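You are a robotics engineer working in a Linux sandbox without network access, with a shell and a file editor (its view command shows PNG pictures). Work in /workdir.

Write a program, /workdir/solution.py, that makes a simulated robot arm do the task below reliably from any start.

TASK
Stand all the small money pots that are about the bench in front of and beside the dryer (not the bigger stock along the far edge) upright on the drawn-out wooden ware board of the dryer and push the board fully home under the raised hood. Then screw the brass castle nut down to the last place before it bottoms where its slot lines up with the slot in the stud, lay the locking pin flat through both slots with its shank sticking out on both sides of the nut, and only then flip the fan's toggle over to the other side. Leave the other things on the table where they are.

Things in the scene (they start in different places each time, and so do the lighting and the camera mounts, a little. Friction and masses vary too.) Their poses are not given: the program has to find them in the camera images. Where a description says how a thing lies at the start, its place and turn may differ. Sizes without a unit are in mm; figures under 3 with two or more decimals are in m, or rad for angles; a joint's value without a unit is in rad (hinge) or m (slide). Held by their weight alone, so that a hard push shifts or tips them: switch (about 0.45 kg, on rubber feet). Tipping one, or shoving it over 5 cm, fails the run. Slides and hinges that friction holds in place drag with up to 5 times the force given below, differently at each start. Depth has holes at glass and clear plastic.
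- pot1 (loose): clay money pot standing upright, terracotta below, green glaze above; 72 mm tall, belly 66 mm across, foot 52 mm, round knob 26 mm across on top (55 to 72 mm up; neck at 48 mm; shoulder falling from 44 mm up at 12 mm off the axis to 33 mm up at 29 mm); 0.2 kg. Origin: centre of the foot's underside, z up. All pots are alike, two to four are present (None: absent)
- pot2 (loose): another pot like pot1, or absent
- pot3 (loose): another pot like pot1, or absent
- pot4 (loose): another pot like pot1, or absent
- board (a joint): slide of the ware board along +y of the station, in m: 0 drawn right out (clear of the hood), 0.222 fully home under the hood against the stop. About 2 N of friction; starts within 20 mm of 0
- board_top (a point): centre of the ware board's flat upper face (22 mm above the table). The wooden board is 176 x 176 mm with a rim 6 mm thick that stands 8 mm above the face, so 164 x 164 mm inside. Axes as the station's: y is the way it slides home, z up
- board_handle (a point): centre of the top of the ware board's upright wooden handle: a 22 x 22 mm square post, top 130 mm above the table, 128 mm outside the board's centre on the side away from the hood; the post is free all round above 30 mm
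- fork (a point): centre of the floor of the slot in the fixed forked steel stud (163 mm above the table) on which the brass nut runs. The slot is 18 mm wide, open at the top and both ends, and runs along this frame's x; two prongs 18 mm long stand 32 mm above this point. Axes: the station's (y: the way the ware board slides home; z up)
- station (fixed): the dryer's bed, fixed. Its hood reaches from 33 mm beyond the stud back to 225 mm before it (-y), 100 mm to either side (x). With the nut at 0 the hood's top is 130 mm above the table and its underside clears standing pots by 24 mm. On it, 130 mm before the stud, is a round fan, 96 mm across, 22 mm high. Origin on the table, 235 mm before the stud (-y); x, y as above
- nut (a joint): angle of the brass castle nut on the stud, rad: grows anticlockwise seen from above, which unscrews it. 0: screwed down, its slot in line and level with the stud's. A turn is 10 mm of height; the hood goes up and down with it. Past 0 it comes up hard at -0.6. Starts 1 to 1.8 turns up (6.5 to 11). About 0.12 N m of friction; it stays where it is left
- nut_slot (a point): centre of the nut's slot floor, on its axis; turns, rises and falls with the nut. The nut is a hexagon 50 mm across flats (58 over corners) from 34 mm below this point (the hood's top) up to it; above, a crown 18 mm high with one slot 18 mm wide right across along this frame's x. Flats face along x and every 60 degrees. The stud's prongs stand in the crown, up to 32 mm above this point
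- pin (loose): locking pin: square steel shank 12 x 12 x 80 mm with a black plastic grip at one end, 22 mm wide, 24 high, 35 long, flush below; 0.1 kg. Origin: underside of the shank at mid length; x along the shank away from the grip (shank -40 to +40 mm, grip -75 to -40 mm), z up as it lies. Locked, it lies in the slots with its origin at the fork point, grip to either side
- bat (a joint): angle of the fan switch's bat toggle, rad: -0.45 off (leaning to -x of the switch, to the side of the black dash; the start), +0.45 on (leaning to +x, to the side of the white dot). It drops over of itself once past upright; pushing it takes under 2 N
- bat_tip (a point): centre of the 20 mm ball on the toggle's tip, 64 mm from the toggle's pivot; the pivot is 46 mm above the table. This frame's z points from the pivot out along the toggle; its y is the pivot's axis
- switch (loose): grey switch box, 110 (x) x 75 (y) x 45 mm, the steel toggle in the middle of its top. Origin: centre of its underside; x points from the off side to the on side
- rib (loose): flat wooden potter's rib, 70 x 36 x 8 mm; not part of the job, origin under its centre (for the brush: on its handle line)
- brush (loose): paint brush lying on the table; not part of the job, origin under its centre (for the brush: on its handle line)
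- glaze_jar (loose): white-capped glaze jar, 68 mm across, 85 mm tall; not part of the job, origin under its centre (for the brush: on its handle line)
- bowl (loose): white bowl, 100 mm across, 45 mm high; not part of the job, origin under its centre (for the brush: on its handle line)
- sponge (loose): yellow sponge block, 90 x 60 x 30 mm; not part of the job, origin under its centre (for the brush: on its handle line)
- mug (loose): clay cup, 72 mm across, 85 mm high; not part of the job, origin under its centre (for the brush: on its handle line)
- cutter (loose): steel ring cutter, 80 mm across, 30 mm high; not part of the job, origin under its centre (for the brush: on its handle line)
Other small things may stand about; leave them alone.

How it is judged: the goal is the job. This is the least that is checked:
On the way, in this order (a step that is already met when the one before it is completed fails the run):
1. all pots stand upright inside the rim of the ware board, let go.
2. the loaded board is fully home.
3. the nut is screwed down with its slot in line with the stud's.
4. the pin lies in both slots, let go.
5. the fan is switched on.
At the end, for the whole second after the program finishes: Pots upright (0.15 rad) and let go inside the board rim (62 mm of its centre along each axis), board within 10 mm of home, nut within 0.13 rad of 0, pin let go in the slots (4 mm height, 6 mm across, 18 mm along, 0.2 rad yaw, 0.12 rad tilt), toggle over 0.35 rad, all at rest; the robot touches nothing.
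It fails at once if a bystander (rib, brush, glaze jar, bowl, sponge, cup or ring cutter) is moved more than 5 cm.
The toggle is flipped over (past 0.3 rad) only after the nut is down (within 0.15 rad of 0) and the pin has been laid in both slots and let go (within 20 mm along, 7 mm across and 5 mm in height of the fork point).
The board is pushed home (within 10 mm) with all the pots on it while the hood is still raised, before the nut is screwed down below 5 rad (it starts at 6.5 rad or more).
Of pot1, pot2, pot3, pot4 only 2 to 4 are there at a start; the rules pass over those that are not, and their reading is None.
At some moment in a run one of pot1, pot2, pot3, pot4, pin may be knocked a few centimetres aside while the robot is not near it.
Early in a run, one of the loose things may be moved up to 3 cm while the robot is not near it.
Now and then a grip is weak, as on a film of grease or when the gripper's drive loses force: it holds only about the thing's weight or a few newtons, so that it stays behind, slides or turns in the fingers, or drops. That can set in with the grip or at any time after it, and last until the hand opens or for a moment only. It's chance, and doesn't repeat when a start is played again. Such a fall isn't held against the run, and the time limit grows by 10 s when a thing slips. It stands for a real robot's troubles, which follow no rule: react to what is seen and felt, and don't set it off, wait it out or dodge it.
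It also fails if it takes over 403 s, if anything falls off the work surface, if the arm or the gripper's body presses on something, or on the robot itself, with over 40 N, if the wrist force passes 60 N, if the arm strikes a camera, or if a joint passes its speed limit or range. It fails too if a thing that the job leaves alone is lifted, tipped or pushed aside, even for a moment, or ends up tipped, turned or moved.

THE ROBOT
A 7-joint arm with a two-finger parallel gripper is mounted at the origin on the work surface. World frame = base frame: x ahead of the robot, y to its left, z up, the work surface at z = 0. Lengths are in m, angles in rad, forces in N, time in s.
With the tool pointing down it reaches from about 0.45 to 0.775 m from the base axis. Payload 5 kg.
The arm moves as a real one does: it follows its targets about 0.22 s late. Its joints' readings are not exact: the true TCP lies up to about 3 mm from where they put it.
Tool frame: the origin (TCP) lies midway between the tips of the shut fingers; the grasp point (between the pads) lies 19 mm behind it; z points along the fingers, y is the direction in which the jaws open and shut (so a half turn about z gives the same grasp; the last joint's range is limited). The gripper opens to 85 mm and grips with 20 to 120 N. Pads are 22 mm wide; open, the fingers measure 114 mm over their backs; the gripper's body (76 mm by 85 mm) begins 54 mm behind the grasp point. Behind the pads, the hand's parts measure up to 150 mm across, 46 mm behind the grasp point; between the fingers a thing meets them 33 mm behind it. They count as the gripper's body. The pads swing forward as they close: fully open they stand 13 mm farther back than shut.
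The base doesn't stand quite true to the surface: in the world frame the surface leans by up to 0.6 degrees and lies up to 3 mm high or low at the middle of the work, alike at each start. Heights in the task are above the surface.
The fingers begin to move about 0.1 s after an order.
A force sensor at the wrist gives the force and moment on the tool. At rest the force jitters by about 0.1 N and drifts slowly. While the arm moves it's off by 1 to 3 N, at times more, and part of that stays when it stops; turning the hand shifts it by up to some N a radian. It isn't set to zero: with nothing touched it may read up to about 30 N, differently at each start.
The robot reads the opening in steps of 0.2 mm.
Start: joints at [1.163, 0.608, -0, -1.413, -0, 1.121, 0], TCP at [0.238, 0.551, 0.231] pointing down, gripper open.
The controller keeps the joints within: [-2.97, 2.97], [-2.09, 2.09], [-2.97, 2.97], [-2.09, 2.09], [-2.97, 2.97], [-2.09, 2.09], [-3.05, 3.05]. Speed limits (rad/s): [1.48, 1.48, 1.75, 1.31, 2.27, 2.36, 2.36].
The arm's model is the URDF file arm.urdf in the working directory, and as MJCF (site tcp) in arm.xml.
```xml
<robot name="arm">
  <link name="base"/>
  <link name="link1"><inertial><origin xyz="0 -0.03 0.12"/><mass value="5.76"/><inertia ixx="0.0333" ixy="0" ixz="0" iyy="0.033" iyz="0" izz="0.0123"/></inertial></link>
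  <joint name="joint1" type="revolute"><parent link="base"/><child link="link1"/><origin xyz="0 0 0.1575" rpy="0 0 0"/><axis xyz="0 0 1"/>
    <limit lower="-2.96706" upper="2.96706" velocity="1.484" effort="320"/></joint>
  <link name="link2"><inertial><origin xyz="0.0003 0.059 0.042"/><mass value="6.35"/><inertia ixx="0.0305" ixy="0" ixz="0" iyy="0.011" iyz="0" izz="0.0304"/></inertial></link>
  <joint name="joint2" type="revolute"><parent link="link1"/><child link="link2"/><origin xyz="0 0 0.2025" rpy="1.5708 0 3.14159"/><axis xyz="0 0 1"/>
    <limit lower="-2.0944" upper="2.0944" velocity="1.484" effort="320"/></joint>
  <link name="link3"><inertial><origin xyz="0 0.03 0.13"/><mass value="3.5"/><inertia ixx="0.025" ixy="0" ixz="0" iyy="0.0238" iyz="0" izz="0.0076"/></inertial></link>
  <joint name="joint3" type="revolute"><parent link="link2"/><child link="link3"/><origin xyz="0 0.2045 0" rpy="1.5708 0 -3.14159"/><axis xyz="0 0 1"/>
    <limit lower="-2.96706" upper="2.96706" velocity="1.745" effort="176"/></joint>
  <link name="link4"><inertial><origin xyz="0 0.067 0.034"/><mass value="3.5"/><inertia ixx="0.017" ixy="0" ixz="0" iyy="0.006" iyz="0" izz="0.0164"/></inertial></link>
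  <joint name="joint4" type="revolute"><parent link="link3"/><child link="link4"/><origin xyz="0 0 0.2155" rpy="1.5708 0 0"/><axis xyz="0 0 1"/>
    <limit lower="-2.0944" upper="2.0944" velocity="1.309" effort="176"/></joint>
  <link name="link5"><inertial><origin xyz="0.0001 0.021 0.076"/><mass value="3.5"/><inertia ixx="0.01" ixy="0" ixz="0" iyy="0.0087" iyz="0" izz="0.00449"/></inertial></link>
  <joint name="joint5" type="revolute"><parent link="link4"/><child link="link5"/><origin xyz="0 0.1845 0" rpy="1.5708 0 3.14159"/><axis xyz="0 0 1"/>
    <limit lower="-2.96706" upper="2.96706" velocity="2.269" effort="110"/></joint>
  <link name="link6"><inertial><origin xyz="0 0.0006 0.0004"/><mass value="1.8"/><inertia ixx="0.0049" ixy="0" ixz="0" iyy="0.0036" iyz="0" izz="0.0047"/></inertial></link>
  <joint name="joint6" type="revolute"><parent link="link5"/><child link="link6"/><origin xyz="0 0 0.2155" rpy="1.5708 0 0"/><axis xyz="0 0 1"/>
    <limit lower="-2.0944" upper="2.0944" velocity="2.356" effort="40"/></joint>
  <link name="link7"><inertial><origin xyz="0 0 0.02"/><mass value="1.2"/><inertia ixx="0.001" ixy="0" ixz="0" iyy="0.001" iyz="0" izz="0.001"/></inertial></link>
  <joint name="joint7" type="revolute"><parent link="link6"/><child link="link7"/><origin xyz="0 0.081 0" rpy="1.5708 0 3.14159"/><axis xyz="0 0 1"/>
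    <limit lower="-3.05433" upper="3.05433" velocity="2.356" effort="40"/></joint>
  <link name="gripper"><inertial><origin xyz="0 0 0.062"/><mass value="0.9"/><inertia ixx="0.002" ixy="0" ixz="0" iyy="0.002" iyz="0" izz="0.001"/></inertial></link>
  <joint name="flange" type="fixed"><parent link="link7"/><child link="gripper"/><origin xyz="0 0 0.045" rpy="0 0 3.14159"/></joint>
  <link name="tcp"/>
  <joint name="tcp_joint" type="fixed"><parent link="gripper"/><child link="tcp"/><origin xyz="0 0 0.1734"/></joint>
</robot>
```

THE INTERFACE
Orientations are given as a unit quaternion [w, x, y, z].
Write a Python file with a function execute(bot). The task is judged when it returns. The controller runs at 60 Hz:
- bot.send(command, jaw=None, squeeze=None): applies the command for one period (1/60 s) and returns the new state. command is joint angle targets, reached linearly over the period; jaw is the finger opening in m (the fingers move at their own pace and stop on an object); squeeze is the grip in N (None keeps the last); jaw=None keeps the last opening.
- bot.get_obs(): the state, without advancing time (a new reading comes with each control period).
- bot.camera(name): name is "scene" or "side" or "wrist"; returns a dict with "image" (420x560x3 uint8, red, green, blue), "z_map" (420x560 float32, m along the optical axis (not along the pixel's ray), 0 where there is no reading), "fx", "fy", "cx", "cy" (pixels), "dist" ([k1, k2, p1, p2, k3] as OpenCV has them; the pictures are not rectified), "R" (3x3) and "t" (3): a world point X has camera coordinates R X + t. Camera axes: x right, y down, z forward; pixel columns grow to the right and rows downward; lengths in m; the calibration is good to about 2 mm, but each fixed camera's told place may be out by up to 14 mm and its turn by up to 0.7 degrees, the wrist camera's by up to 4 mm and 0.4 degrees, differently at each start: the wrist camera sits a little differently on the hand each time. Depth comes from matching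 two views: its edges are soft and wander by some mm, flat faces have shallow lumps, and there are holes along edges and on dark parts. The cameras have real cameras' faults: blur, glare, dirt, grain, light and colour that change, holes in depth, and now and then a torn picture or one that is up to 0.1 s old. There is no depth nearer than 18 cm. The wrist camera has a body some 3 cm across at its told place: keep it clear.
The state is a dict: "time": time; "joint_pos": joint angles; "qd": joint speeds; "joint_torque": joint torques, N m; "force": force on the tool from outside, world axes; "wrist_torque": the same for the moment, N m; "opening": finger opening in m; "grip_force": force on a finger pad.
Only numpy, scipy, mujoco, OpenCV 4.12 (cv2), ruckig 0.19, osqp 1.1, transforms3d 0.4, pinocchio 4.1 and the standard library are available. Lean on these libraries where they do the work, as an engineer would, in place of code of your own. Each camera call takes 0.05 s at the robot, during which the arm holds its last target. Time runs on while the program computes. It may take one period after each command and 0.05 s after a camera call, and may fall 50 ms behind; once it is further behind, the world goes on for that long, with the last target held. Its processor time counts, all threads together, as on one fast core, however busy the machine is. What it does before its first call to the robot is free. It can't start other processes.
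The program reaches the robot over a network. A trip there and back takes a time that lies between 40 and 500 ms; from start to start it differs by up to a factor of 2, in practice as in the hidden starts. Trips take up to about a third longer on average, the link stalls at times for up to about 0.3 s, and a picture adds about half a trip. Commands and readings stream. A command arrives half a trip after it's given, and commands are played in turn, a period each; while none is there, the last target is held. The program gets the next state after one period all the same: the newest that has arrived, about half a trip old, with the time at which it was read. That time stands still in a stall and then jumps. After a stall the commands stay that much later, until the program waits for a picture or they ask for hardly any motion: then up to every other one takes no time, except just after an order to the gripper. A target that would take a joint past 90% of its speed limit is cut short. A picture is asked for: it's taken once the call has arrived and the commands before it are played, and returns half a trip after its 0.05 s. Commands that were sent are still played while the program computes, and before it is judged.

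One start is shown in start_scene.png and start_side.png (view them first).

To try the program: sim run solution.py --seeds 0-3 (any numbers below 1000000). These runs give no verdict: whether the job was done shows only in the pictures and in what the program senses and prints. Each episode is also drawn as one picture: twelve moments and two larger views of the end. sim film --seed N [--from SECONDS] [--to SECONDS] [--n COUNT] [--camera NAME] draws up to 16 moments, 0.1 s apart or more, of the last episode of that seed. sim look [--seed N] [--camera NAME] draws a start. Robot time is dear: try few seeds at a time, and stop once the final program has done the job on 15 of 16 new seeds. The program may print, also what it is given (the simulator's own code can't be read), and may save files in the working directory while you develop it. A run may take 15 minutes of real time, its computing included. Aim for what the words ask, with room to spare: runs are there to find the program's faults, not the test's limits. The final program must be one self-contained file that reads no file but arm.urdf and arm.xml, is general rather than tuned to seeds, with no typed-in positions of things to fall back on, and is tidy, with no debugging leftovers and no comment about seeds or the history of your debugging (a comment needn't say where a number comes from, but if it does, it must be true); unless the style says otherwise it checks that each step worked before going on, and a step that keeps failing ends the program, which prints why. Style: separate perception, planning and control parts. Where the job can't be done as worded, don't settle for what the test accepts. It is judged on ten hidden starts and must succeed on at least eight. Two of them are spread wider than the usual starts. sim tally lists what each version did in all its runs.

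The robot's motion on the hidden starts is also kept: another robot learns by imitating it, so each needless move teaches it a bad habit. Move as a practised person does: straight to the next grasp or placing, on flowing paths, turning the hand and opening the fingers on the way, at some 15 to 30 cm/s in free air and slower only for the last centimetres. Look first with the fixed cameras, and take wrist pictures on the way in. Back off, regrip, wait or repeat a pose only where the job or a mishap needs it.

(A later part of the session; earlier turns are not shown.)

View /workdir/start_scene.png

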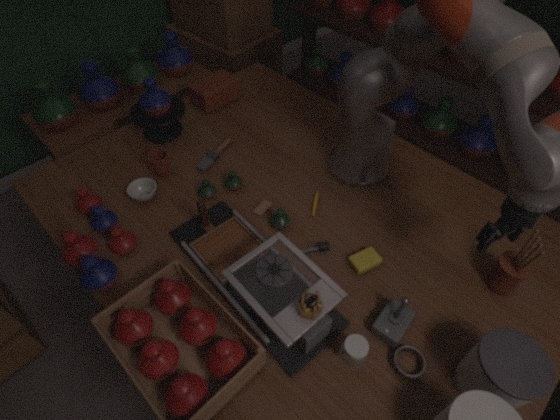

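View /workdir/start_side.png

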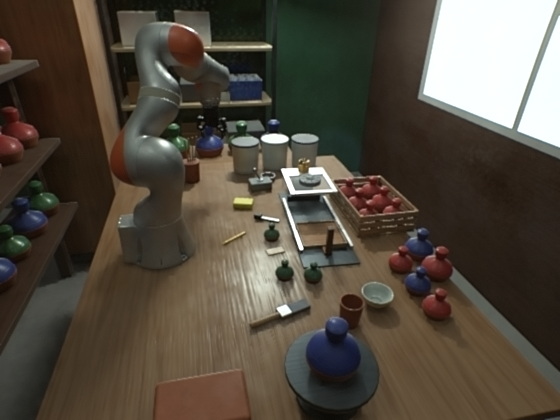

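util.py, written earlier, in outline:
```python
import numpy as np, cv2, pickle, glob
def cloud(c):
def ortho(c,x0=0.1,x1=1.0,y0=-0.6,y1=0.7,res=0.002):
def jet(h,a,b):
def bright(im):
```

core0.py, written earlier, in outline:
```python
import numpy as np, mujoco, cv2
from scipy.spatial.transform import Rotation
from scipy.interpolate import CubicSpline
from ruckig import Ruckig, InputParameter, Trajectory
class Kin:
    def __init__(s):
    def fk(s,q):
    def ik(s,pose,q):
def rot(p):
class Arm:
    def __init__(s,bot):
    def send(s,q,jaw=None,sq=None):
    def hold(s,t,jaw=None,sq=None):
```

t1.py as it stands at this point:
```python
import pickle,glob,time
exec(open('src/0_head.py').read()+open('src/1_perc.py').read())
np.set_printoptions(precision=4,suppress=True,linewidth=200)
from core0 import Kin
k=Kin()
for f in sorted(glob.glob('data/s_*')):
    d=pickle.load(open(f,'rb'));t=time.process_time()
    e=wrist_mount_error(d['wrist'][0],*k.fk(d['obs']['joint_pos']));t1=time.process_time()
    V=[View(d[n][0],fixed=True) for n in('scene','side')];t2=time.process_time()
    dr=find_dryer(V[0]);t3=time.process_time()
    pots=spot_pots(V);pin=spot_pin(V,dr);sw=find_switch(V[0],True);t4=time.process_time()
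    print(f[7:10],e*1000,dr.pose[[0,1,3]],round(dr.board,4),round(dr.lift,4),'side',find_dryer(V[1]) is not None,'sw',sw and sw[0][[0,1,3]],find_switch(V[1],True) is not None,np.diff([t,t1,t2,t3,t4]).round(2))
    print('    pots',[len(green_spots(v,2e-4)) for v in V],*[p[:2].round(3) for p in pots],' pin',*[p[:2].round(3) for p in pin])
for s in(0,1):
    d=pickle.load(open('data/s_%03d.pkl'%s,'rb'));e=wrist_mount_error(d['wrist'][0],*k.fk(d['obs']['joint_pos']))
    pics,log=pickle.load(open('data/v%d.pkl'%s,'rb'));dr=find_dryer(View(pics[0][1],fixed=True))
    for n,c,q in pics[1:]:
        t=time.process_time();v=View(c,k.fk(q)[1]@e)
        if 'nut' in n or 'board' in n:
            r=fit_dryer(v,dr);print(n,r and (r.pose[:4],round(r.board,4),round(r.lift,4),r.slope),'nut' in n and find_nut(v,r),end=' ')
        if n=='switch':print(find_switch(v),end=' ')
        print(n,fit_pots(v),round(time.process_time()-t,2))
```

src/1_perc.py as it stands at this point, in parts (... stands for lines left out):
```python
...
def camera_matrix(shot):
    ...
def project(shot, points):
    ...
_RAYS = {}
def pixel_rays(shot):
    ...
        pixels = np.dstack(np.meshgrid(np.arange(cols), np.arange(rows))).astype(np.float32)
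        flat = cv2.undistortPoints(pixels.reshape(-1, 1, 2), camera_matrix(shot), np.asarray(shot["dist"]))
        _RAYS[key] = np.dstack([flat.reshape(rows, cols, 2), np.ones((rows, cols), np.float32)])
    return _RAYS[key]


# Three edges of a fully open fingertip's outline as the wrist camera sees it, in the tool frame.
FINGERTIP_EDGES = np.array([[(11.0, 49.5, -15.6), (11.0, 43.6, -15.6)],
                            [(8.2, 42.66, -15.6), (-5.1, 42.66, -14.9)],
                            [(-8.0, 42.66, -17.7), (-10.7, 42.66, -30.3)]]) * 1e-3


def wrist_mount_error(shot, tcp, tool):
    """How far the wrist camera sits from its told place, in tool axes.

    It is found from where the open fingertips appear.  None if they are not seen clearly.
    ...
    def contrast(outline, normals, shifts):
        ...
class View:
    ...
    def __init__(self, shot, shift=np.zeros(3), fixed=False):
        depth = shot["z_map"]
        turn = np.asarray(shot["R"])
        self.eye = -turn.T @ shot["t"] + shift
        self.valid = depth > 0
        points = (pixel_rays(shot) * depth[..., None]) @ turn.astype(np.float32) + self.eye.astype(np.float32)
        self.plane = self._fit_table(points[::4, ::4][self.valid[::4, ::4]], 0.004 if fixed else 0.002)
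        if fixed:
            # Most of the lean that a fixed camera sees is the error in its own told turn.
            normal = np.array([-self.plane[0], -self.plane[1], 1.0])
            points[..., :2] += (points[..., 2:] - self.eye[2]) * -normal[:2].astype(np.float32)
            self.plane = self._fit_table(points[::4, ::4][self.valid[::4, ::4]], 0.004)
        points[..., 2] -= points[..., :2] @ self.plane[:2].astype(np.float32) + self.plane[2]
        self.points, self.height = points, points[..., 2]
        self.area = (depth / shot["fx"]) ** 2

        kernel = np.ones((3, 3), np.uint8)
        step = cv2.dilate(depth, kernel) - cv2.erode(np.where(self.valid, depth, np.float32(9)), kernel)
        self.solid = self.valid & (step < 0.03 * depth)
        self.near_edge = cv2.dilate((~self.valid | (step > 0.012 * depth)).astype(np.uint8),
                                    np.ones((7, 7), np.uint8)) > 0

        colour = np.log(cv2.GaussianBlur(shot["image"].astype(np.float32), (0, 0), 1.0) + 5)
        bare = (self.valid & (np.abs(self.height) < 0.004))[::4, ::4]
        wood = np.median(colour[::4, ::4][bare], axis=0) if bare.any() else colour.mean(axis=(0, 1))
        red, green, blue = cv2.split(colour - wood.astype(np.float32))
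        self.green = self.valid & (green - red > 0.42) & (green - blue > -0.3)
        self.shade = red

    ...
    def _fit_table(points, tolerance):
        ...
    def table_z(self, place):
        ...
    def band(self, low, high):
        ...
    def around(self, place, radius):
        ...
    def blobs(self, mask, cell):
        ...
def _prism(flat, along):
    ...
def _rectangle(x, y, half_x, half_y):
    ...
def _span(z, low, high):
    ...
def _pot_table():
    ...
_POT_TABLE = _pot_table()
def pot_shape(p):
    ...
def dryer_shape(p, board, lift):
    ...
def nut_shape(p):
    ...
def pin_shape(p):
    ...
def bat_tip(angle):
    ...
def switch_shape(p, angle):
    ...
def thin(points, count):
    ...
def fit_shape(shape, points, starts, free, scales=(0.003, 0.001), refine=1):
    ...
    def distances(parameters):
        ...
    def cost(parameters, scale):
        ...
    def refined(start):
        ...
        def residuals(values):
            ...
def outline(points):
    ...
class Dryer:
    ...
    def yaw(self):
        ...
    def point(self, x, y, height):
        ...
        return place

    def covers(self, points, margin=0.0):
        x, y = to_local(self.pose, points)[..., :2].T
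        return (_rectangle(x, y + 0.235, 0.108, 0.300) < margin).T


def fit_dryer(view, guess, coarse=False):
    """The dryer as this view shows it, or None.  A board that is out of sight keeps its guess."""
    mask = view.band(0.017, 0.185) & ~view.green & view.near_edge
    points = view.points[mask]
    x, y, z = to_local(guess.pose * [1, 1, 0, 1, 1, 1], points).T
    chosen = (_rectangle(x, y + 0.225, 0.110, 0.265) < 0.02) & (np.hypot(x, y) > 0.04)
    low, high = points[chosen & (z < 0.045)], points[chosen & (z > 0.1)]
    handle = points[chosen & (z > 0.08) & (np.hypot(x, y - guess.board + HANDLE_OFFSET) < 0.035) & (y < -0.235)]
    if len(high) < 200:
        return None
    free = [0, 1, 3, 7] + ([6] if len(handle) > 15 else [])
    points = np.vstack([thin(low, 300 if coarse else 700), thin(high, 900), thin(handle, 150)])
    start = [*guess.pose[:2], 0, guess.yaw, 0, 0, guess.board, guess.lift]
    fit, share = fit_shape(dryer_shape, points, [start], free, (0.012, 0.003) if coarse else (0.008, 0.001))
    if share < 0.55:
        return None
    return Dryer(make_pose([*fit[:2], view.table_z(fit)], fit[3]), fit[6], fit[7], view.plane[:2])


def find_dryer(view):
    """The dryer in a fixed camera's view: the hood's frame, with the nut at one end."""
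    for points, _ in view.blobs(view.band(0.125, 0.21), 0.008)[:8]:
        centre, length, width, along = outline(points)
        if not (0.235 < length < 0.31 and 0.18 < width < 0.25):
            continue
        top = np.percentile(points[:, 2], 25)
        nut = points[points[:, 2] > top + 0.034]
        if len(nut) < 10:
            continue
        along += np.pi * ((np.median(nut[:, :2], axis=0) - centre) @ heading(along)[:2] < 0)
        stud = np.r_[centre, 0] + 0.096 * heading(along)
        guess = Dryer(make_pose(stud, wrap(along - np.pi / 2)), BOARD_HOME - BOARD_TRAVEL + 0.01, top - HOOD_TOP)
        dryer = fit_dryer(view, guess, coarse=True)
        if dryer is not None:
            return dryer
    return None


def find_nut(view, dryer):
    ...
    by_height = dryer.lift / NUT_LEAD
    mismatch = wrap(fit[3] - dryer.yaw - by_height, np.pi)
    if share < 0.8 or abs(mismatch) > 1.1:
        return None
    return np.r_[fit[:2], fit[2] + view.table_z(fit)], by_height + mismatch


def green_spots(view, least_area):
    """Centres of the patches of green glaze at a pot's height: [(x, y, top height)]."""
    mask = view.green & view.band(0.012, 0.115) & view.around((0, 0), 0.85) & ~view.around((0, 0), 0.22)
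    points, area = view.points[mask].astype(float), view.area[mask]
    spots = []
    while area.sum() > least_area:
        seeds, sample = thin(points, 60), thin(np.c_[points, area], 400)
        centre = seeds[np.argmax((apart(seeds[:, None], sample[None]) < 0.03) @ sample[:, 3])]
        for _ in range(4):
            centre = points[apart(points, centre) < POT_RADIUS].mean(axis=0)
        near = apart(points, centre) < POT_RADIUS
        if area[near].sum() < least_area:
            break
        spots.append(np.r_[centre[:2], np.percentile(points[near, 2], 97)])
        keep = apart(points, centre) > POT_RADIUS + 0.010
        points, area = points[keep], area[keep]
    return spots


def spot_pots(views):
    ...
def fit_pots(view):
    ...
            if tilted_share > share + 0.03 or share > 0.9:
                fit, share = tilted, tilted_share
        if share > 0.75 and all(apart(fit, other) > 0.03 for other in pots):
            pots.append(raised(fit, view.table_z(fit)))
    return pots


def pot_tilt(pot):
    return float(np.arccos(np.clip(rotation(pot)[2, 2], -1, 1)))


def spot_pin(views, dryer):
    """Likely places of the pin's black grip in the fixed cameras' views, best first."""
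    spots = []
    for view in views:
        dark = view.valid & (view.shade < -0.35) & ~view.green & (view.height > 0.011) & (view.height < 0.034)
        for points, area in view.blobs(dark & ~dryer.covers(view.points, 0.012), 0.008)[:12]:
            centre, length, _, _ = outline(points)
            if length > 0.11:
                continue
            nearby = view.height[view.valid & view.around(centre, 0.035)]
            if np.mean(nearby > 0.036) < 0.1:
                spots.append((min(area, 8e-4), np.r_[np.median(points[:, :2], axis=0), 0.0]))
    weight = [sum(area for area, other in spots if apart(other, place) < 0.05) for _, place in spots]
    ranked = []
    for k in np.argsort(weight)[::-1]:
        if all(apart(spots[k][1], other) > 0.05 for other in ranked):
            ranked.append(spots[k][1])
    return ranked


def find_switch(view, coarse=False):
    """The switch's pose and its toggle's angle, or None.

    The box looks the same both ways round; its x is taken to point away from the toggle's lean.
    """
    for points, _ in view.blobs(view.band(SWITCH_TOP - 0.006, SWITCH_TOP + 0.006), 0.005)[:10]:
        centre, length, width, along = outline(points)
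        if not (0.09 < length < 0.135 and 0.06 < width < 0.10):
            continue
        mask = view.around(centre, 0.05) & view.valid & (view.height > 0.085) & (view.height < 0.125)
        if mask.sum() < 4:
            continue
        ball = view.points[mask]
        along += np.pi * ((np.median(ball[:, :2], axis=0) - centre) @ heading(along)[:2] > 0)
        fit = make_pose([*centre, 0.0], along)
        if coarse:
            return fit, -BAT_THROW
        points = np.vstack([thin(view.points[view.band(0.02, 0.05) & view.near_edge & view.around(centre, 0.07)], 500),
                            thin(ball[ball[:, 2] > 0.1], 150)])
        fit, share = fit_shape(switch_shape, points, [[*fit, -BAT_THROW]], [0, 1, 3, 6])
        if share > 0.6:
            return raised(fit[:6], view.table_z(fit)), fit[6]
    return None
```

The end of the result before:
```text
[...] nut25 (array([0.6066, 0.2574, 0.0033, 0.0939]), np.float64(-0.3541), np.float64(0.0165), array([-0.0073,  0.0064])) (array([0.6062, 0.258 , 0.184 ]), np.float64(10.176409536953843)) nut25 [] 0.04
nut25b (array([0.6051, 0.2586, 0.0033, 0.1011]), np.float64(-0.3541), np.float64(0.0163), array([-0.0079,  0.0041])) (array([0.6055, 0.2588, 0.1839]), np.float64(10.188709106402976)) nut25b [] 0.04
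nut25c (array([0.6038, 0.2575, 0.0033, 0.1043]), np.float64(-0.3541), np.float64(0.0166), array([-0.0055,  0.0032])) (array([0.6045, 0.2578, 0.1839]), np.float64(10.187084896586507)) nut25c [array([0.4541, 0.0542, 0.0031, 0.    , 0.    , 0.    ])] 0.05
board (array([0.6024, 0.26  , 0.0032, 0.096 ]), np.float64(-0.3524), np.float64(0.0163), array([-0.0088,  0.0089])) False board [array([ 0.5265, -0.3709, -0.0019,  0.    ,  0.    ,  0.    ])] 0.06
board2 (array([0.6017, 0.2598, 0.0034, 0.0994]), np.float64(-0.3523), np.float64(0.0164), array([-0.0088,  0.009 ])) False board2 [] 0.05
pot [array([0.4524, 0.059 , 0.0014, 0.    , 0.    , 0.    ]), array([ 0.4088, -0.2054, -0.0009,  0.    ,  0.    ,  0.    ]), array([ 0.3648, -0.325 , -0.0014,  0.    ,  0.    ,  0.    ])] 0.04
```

```bash
cd /workdir; cat > t2.py <<'E'
import pickle,glob,time
exec(open('src/0_head.py').read()+open('src/1_perc.py').read().replace('self.shade = red','self.shade = red;self.gr=green-red;self.gb=green-blue'))
from util import jet
ims=[];im2=[]
for f in sorted(glob.glob('data/s_*')):
    d=pickle.load(open(f,'rb'))
    V=[View(d[n][0],fixed=True) for n in('scene','side')]
    a=np.hstack([jet(V[0].gr,0,.6)[140:290,130:370],jet(V[1].gr,0,.6)[190:340,190:430]]);ims.append(a)
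    a=np.hstack([d['scene'][0]['image'][200:300,280:400],d['side'][0]['image'][170:270,210:330]])[...,::-1]
    b=np.hstack([jet(np.where(V[0].valid,V[0].height,-1),-.005,.035)[200:300,280:400],jet(np.where(V[1].valid,V[1].height,-1),-.005,.035)[170:270,210:330]])
    im2.append(cv2.resize(np.vstack([a,b]),None,fx=2,fy=2,interpolation=0))
cv2.imwrite('o.png',np.vstack([np.hstack(ims[i:i+4]) for i in range(0,16,4)]))
cv2.imwrite('o2.png',np.vstack([np.hstack(im2[i:i+4]) for i in range(0,16,4)]))
E
python3 t2.py
```

View /workdir/o.png

View /workdir/o2.png

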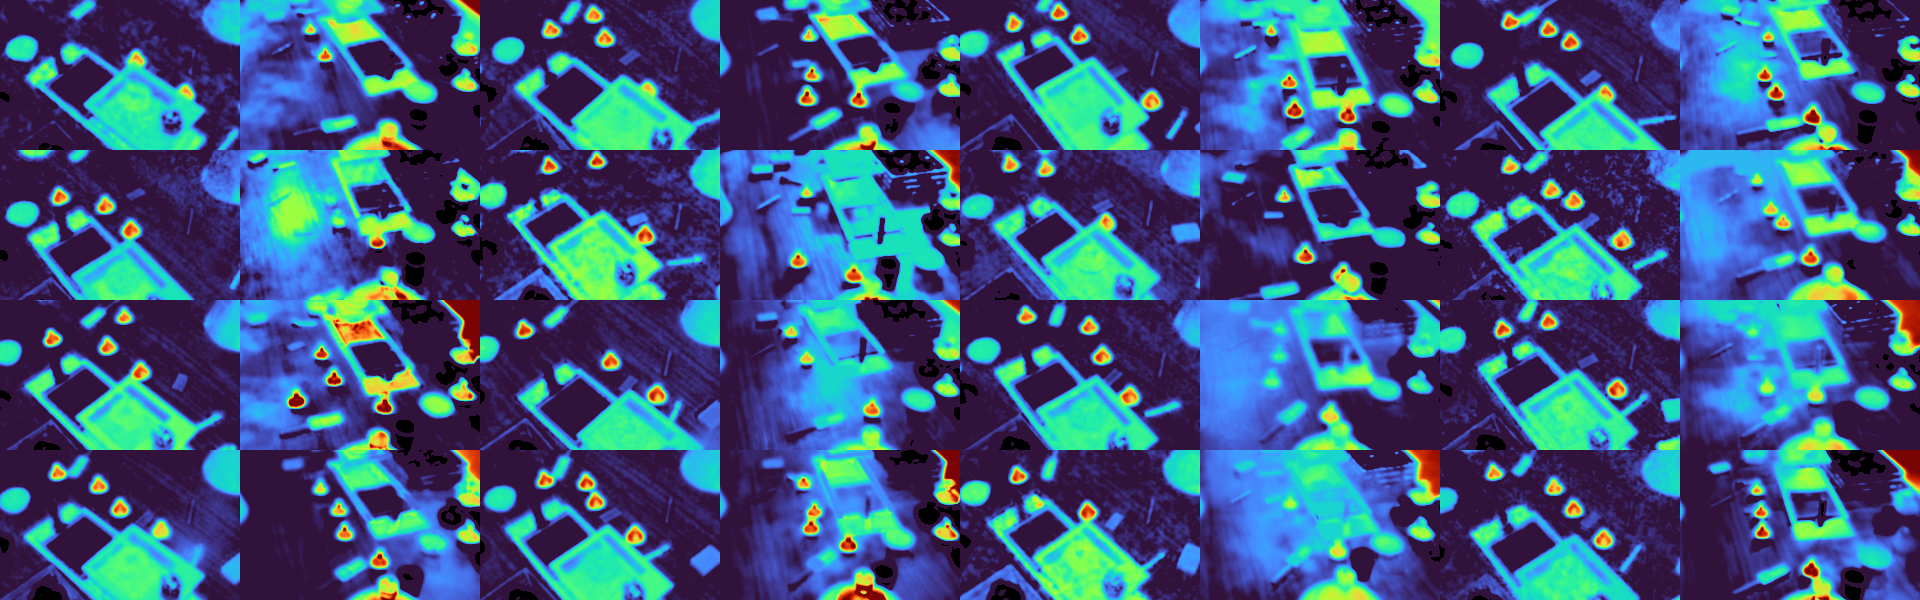

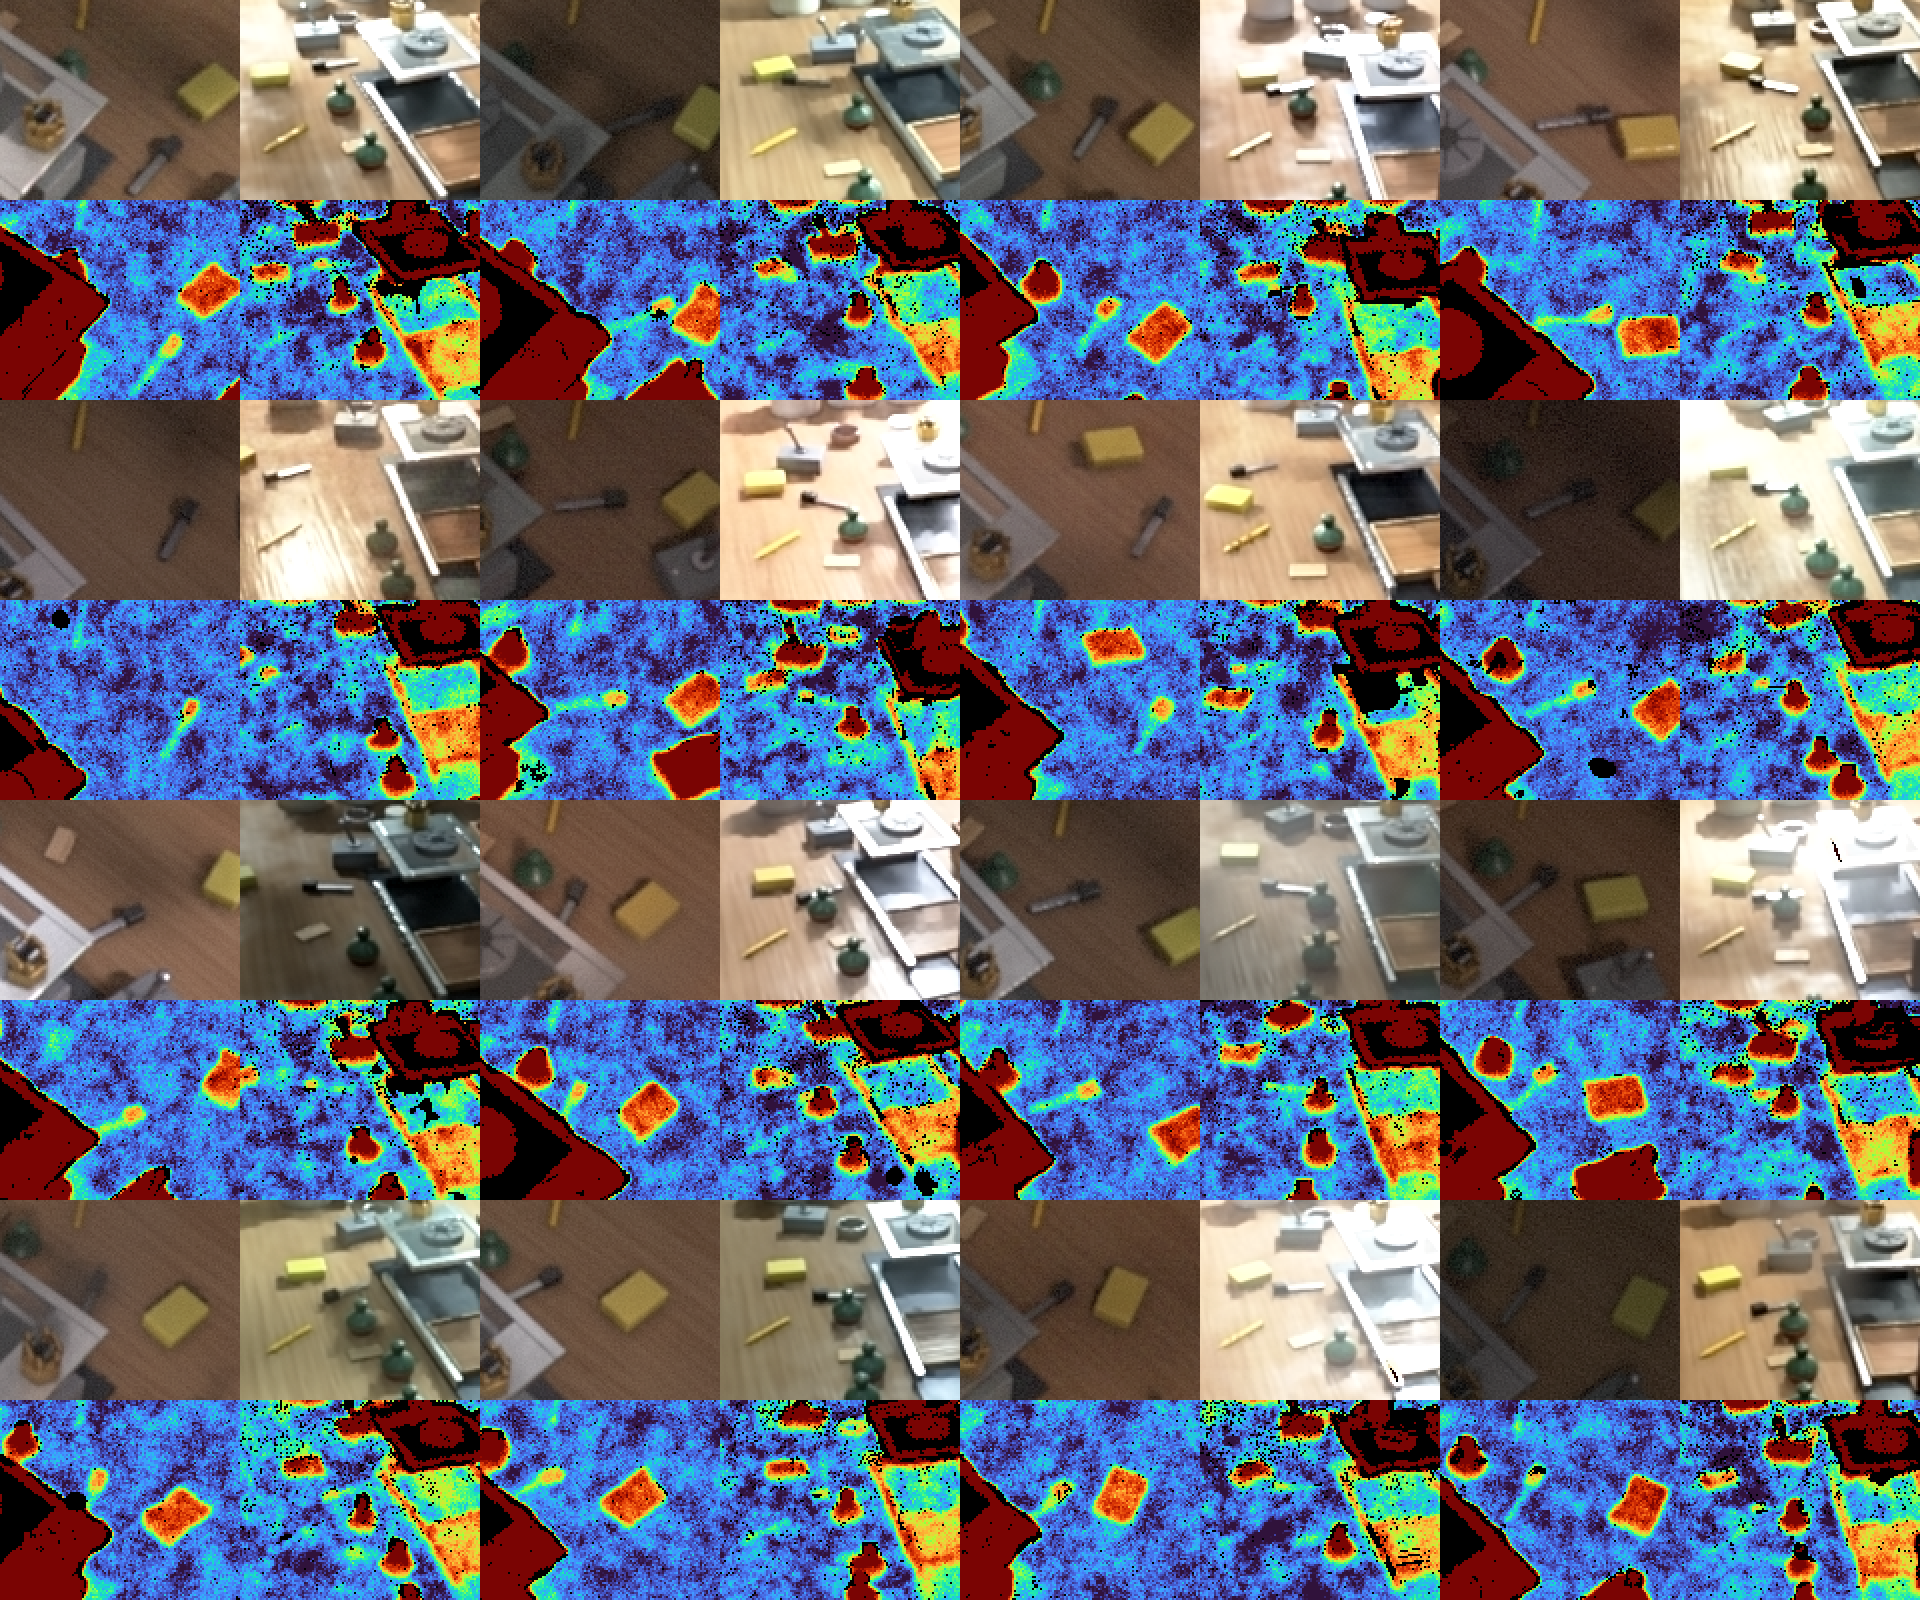

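```bash
cd /workdir; python3 - <<'E'
import re
s=open('src/1_perc.py').read()
s=s.replace("""        self.green = self.valid & (green - red > 0.42) & (green - blue > -0.3)
        self.shade = red
""","""        # Colours are taken against the table's wood, which cancels the light's own colour.
        self.greenness = np.where(green - blue > -0.35, green - red, 0)
        self.shade = red
""")
s=s.replace("""        self.valid = depth > 0
""","""        self.fixed, self.noise = fixed, 0.004 if fixed else 0.001
        self.valid = depth > 0
""")
s=s.replace("view.band(0.017, 0.185) & ~view.green & view.near_edge","view.band(0.017, 0.185) & view.near_edge")
s=s.replace("def fit_dryer(view, guess, coarse=False):","def fit_dryer(view, guess):").replace("300 if coarse else 700","300 if view.fixed else 700").replace("(0.012, 0.003) if coarse else","(0.012, 0.003) if view.fixed else").replace("fit_dryer(view, guess, coarse=True)","fit_dryer(view, guess)")
s=s.replace("def find_switch(view, coarse=False):","def find_switch(view):").replace("        if coarse:\n","        if view.fixed:\n")
s=s.replace("""[[(11.0, 49.5, -15.6), (11.0, 43.6, -15.6)],
                            [(8.2, 42.66, -15.6), (-5.1, 42.66, -14.9)],
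                            [(-8.0, 42.66, -17.7), (-10.7, 42.66, -30.3)]]""","""[[(10.2, 49.5, -15.6), (10.2, 43.6, -15.6)],
                            [(7.4, 42.66, -15.6), (-5.9, 42.66, -14.9)],
                            [(-8.8, 42.66, -17.7), (-11.5, 42.66, -30.3)]]""")
a=s.index("def green_spots");b=s.index("def find_switch")
s=s[:a]+'''def pot_tilt(pot):
    return float(np.arccos(np.clip(rotation(pot)[2, 2], -1, 1)))


def _fit_pot(points, peak, noise):
    """The pot whose highest point is `peak`: tried standing first, then in any attitude."""
    scales = (0.003 + noise, noise)
    knob = points[points[:, 2] > peak[2] - 0.012].mean(axis=0)
    base = BOARD_FACE if peak[2] > 0.084 else 0.0
    own = thin(points[(apart(points, knob) < POT_RADIUS) & (points[:, 2] > base + 0.012)], 300)
    fit, share = fit_shape(pot_shape, own, [make_pose([*knob[:2], base])], [0, 1, 2], scales)
    if noise > 0.002 or (share > 0.88 and abs(fit[2] - base) < 0.003):
        return fit, share
    own = thin(points[(apart(points, knob) < 0.045) & (points[:, 2] > peak[2] - 0.045)], 300)
    starts = [fit + [0, 0, 0, 0, 0.01, 0]]
    for yaw, tilt in itertools.product(np.arange(12) * np.pi / 6, (0.3, 1.1, 1.5, 1.9)):
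        top = [0, 0, -KNOB_HEIGHT] if tilt < 1 else [0, 0, -0.022]
        depth = 0.010 if tilt < 1 else 0.032
        start = make_pose([*knob[:2], peak[2] - depth], yaw, tilt)
        starts.append(np.r_[to_world(start, top), start[3:]])
    return fit_shape(pot_shape, own, starts, [0, 1, 2, 3, 4], scales, refine=4)


def find_pots(view):
    """Poses of the small green pots in a view.  Only the wrist camera tells a tipped one."""
    reach = view.around((0, 0), 0.82) & ~view.around((0, 0), 0.22)
    mask = reach & view.band(0.012, 0.106)
    points, greenness, area = view.points[mask].astype(float), view.greenness[mask], view.area[mask]
    taller = thin(view.points[reach & view.band(0.108, 0.125)], 2000)
    tops = np.flatnonzero((points[:, 2] > 0.052) & (greenness > 0.08))
    pots = []
    while len(tops) > 5:
        peak = points[tops[np.argmax(points[tops, 2])]]
        near = apart(points, peak) < 0.06
        crest = tops[apart(points[tops], peak) < 0.042]
        tops = np.setdiff1d(tops, crest, assume_unique=True)
        if area[crest].sum() < 1.5e-4 or np.sum(apart(taller, peak) < 0.015) > 3:
            continue
        body = near & (apart(points, peak) < POT_RADIUS) & (points[:, 2] > peak[2] - 0.04)
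        green = np.percentile(greenness[body], 70)
        if green < 0.1 or area[body].sum() < 4e-4:
            continue
        peak = np.r_[peak[:2], np.percentile(points[crest, 2], 95)]
        fit, share = _fit_pot(points[near], peak, view.noise)
        if (share > 0.78 or (view.fixed and green > 0.42)) and all(apart(fit, p) > 0.04 for p in pots):
            pots.append(raised(fit, view.table_z(fit)))
    return pots


def pin_match(view_points, area, pin, noise):
    """How much of a pin at this pose is seen, less what is seen that speaks against it: 1 at best."""
    distance = pin_shape(to_local(pin, view_points))
    middle = to_world(pin, [-0.02, 0, 0.006])[2]
    beneath = np.c_[view_points[:, :2], np.full(len(area), middle)]
    high = view_points[:, 2] > middle
    on = high & (np.abs(distance) < 0.002 + noise)
    beside = high & (distance > 0.003 + noise) & (distance < 0.012 + noise)
    through = ~high & (view_points[:, 2] < middle - 0.003) & (pin_shape(to_local(pin, beneath)) < -0.002)
    return (area[on].sum() - area[beside].sum() - 2 * area[through].sum()) / 0.0017


def find_pins(view, rolls=(0.0,)):
    """Poses at which a pin may lie, best first: a dark bump the size of its grip, with a shank."""
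    height = np.where(view.valid, view.height, 0).astype(np.float32)
    size = int(0.05 / np.sqrt(np.median(view.area[view.valid & view.around((0, 0), 0.8)]))) | 1
    ground = cv2.morphologyEx(cv2.medianBlur(height, 5), cv2.MORPH_OPEN, np.ones((size, size), np.uint8))
    dark = view.solid & (height - ground > 0.015) & (height < 0.22) & (view.shade < -0.1)
    found = []
    for blob, area in view.blobs(dark, 0.002 + view.noise):
        centre, length, _, _ = outline(blob)
        top = np.percentile(blob[:, 2], 80)
        if length > 0.055 or area < 1e-4 or (view.fixed and top > 0.034) or top < 0.016:
            continue
        mask = view.solid & view.around(centre, 0.125) & (view.height < top + 0.012)
        stride = max(1, mask.sum() // 6000)
        points, areas = view.points[mask][::stride].astype(float), view.area[mask][::stride] * stride
        high = thin(points[points[:, 2] > top - 0.018], 500)
        level = max(top - 0.012, 0.011)
        starts = []
        for yaw, roll in itertools.product(np.arange(36) * np.pi / 18, rolls):
            start = make_pose([*centre, level], yaw, 0.0, roll)
            starts.append(np.r_[to_world(start, -PIN_GRIP), start[3:]])
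        free = [0, 1, 3] if view.fixed else [0, 1, 2, 3] + ([4] if len(rolls) > 1 else [])
        fit, _ = fit_shape(pin_shape, high, starts, free, (0.002 + view.noise, view.noise), len(rolls))
        match = pin_match(points, areas, fit, view.noise)
        if match > 0.25:
            found.append((match, raised(fit, view.table_z(fit))))
    return sorted(found, key=lambda item: -item[0])


'''+s[b:]
open('src/1_perc.py','w').write(s)
E
cat > t1.py <<'E'
import pickle,glob,time
exec(open('src/0_head.py').read()+open('src/1_perc.py').read())
np.set_printoptions(precision=3,suppress=True,linewidth=200)
from core0 import Kin
k=Kin()
for f in sorted(glob.glob('data/s_*')):
    d=pickle.load(open(f,'rb'));t=time.process_time()
    V=[View(d[n][0],fixed=True) for n in('scene','side')]
    pots=[find_pots(v) for v in V];t1=time.process_time();pin=find_pins(V[0]);t2=time.process_time()
    print(f[7:10],*[p[:3] for p in sorted(pots[0],key=lambda p:p[1])],'\n   ',*[p[:3] for p in sorted(pots[1],key=lambda p:p[1])],'\n    pin',*[(round(float(m),2),p[[0,1,3]]) for m,p in pin],np.diff([t,t1,t2]))
for s in(0,1):
    d=pickle.load(open('data/s_%03d.pkl'%s,'rb'));e=wrist_mount_error(d['wrist'][0],*k.fk(d['obs']['joint_pos']))
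    pics,log=pickle.load(open('data/v%d.pkl'%s,'rb'))
    for n,c,q in pics[1:]:
        t=time.process_time();v=View(c,k.fk(q)[1]@e);a=find_pots(v);t1=time.process_time();b=find_pins(v);t2=time.process_time()
        print(n,*a,'PIN',*[(round(float(m),2),p[:4]) for m,p in b],np.diff([t,t1,t2]))
E
OMP_NUM_THREADS=1 python3 t1.py
```

```text
000 [ 0.385 -0.644  0.068] [ 0.426 -0.107  0.005] [0.412 0.094 0.01 ] [0.587 0.207 0.076] 
    [ 0.349 -0.676  0.054] [ 0.422 -0.108 -0.007] [ 0.413  0.099 -0.008] [0.456 0.635 0.048] 
    pin [0.132 0.018]
001 [ 0.473 -0.635  0.049] [ 0.539 -0.382 -0.015] [ 0.374 -0.334 -0.008] [ 0.421 -0.214 -0.009] [ 0.468  0.046 -0.005] [0.632 0.269 0.057] [0.606 0.408 0.045] 
    [ 0.358 -0.653  0.053] [ 0.531 -0.381 -0.009] [ 0.369 -0.336 -0.012] [ 0.418 -0.216 -0.007] [ 0.467  0.041 -0.008] 
    pin [0.115 0.018]
002 [ 0.538 -0.435 -0.025] [ 0.375 -0.377 -0.018] [ 0.392 -0.232 -0.019] [ 0.398  0.129 -0.01 ] 
    [ 0.359 -0.651  0.061] [ 0.557 -0.425 -0.002] [ 0.393 -0.366 -0.005] [ 0.409 -0.223 -0.002] [0.414 0.144 0.006] [0.52  0.372 0.019] 
    pin [0.107 0.041]
003 [ 0.413 -0.63   0.059] [ 0.491 -0.451 -0.011] [ 0.4   -0.326 -0.005] [ 0.386 -0.218 -0.008] [ 0.454  0.028 -0.005] 
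    [ 0.494 -0.442 -0.009] [ 0.406 -0.313 -0.008] [ 0.391 -0.207 -0.01 ] [ 0.464  0.042 -0.009] 
    pin [0.106 0.053]
004 [ 0.544 -0.375  0.007] [ 0.453 -0.228  0.005] [ 0.461 -0.088  0.006] 
    [ 0.543 -0.372 -0.009] [ 0.45  -0.228 -0.003] [ 0.465 -0.085  0.004] 
    pin [0.09  0.037]
005 [ 0.391 -0.654  0.068] [ 0.439 -0.638  0.068] [ 0.483 -0.484  0.001] [ 0.328 -0.383  0.007] [ 0.788 -0.021  0.046] [0.443 0.006 0.004] [0.648 0.155 0.063] [0.761 0.2   0.057] 
    [ 0.332 -0.697  0.066] [ 0.462 -0.478  0.008] [ 0.307 -0.377  0.004] [0.429 0.006 0.014] [0.349 0.345 0.028] 
    pin [0.138 0.046]
006 [ 0.512 -0.503 -0.002] [ 0.428 -0.386 -0.006] [ 0.439 -0.049  0.005] 
    [ 0.5   -0.486  0.001] [ 0.414 -0.373 -0.   ] [ 0.427 -0.026  0.001] [0.515 0.493 0.023] 
    pin [0.092 0.027]
007 [ 0.34  -0.67   0.062] [ 0.46  -0.645  0.061] [ 0.458 -0.437 -0.002] [ 0.428 -0.234 -0.002] [ 0.406 -0.142  0.001] [0.407 0.079 0.003] 
    [ 0.465 -0.427 -0.006] [ 0.432 -0.23   0.   ] [ 0.41  -0.135 -0.004] [0.412 0.086 0.001] 
    pin [0.102 0.055]
008 [ 0.469 -0.637  0.06 ] [ 0.382 -0.633  0.059] [ 0.568 -0.404 -0.005] [ 0.3   -0.317 -0.005] [ 0.443 -0.239 -0.002] [ 0.439 -0.072 -0.005] 
    [ 0.344 -0.699  0.058] [ 0.57  -0.413 -0.011] [ 0.297 -0.327 -0.009] [ 0.448 -0.244 -0.006] [ 0.441 -0.08  -0.002] [0.779 0.191 0.018] [0.511 0.314 0.004] [0.401 0.664 0.042] 
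    pin (1.04, array([0.43 , 0.202, 6.06 ])) (0.46, array([0.728, 0.005, 4.8  ])) [0.126 0.028]
009 [ 0.406 -0.631  0.05 ] [ 0.552 -0.426 -0.011] [ 0.419 -0.11  -0.004] [ 0.402  0.091 -0.003] 
    [ 0.556 -0.414 -0.019] [ 0.4    0.114 -0.002] 
    pin [0.095 0.053]
010 [ 0.344 -0.681  0.05 ] [ 0.436 -0.631  0.055] [ 0.492 -0.464 -0.01 ] [ 0.354 -0.263 -0.014] [ 0.412 -0.126 -0.003] [ 0.461  0.054 -0.004] 
    [ 0.5   -0.449  0.003] [ 0.363 -0.255  0.004] [ 0.419 -0.115  0.004] [0.665 0.422 0.051] [0.466 0.456 0.026] 
    pin (1.2, array([0.419, 0.143, 5.857])) [0.11  0.083]
011 [ 0.535 -0.388 -0.004] [ 0.394 -0.304 -0.   ] [0.423 0.076 0.   ] [0.619 0.346 0.044] 
    [ 0.535 -0.375  0.006] [ 0.392 -0.29   0.009] [0.42  0.084 0.013] [0.443 0.365 0.026] 
    pin [0.092 0.029]
012 [ 0.341 -0.689  0.056] [ 0.451 -0.636  0.057] [ 0.504 -0.431 -0.008] [ 0.44  -0.276 -0.01 ] [ 0.454 -0.138 -0.009] [ 0.423  0.02  -0.011] [0.645 0.485 0.011] 
    [ 0.336 -0.712  0.061] [ 0.35  -0.625  0.06 ] [ 0.507 -0.418 -0.006] [ 0.433 -0.266 -0.007] [ 0.448 -0.128 -0.008] [ 0.416  0.037 -0.007] [0.498 0.445 0.013] 
    pin [0.126 0.038]
013 [ 0.457 -0.602  0.06 ] [ 0.49  -0.376 -0.005] [ 0.39  -0.26  -0.006] [ 0.426 -0.167 -0.004] [ 0.434  0.027 -0.006] 
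    [ 0.51  -0.376 -0.002] [ 0.409 -0.262  0.005] [ 0.441 -0.173  0.003] 
    pin [0.1   0.048]
014 [ 0.534 -0.414 -0.019] [ 0.449 -0.11  -0.01 ] 
    [ 0.522 -0.415 -0.007] [ 0.44  -0.112 -0.004] [ 0.786 -0.032  0.044] [0.479 0.417 0.012] 
    pin [0.1   0.041]
015 [ 0.453 -0.648  0.041] [ 0.363 -0.643  0.077] [ 0.482 -0.461 -0.023] [ 0.376 -0.244 -0.022] [ 0.398 -0.126 -0.017] [ 0.415  0.033 -0.016] 
    [ 0.392 -0.233 -0.01 ] [ 0.432  0.047 -0.006] 
    pin [0.092 0.039]
switch PIN [0.104 0.059]
pin [0.406 0.106 0.002 0.    0.    0.   ] PIN [0.031 0.033]
nut30 [ 0.421 -0.102  0.001  0.     0.     0.   ] PIN (0.93, array([0.447, 0.305, 0.005, 0.049])) [0.082 0.07 ]
nut25 PIN (0.43, array([0.449, 0.304, 0.005, 0.036])) [0.043 0.077]
nut25b [0.557 0.236 0.102 1.677 3.339 0.   ] [0.404 0.104 0.005 0.    0.    0.   ] PIN (1.18, array([0.446, 0.303, 0.006, 0.039])) (0.48, array([0.553, 0.235, 0.09 , 3.108])) [0.109 0.126]
nut25c PIN (0.38, array([0.457, 0.473, 0.025, 1.438])) [0.078 0.038]
board PIN [0.017 0.017]
board2 PIN [0.019 0.043]
pot [ 0.419 -0.099  0.001  0.     0.     0.   ] PIN [0.026 0.045]
switch PIN [0.194 0.04 ]
pin PIN [0.019 0.044]
nut30 PIN [0.085 0.064]
nut25 PIN [0.056 0.058]
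nut25b PIN [0.099 0.052]
nut25c PIN [0.09  0.073]
board [ 0.526 -0.371 -0.002  0.     0.     0.   ] PIN [0.025 0.033]
board2 PIN [0.019 0.066]
pot [0.452 0.059 0.001 0.    0.    0.   ] [ 0.408 -0.205 -0.001  0.     0.     0.   ] PIN [0.028 0.008]
```

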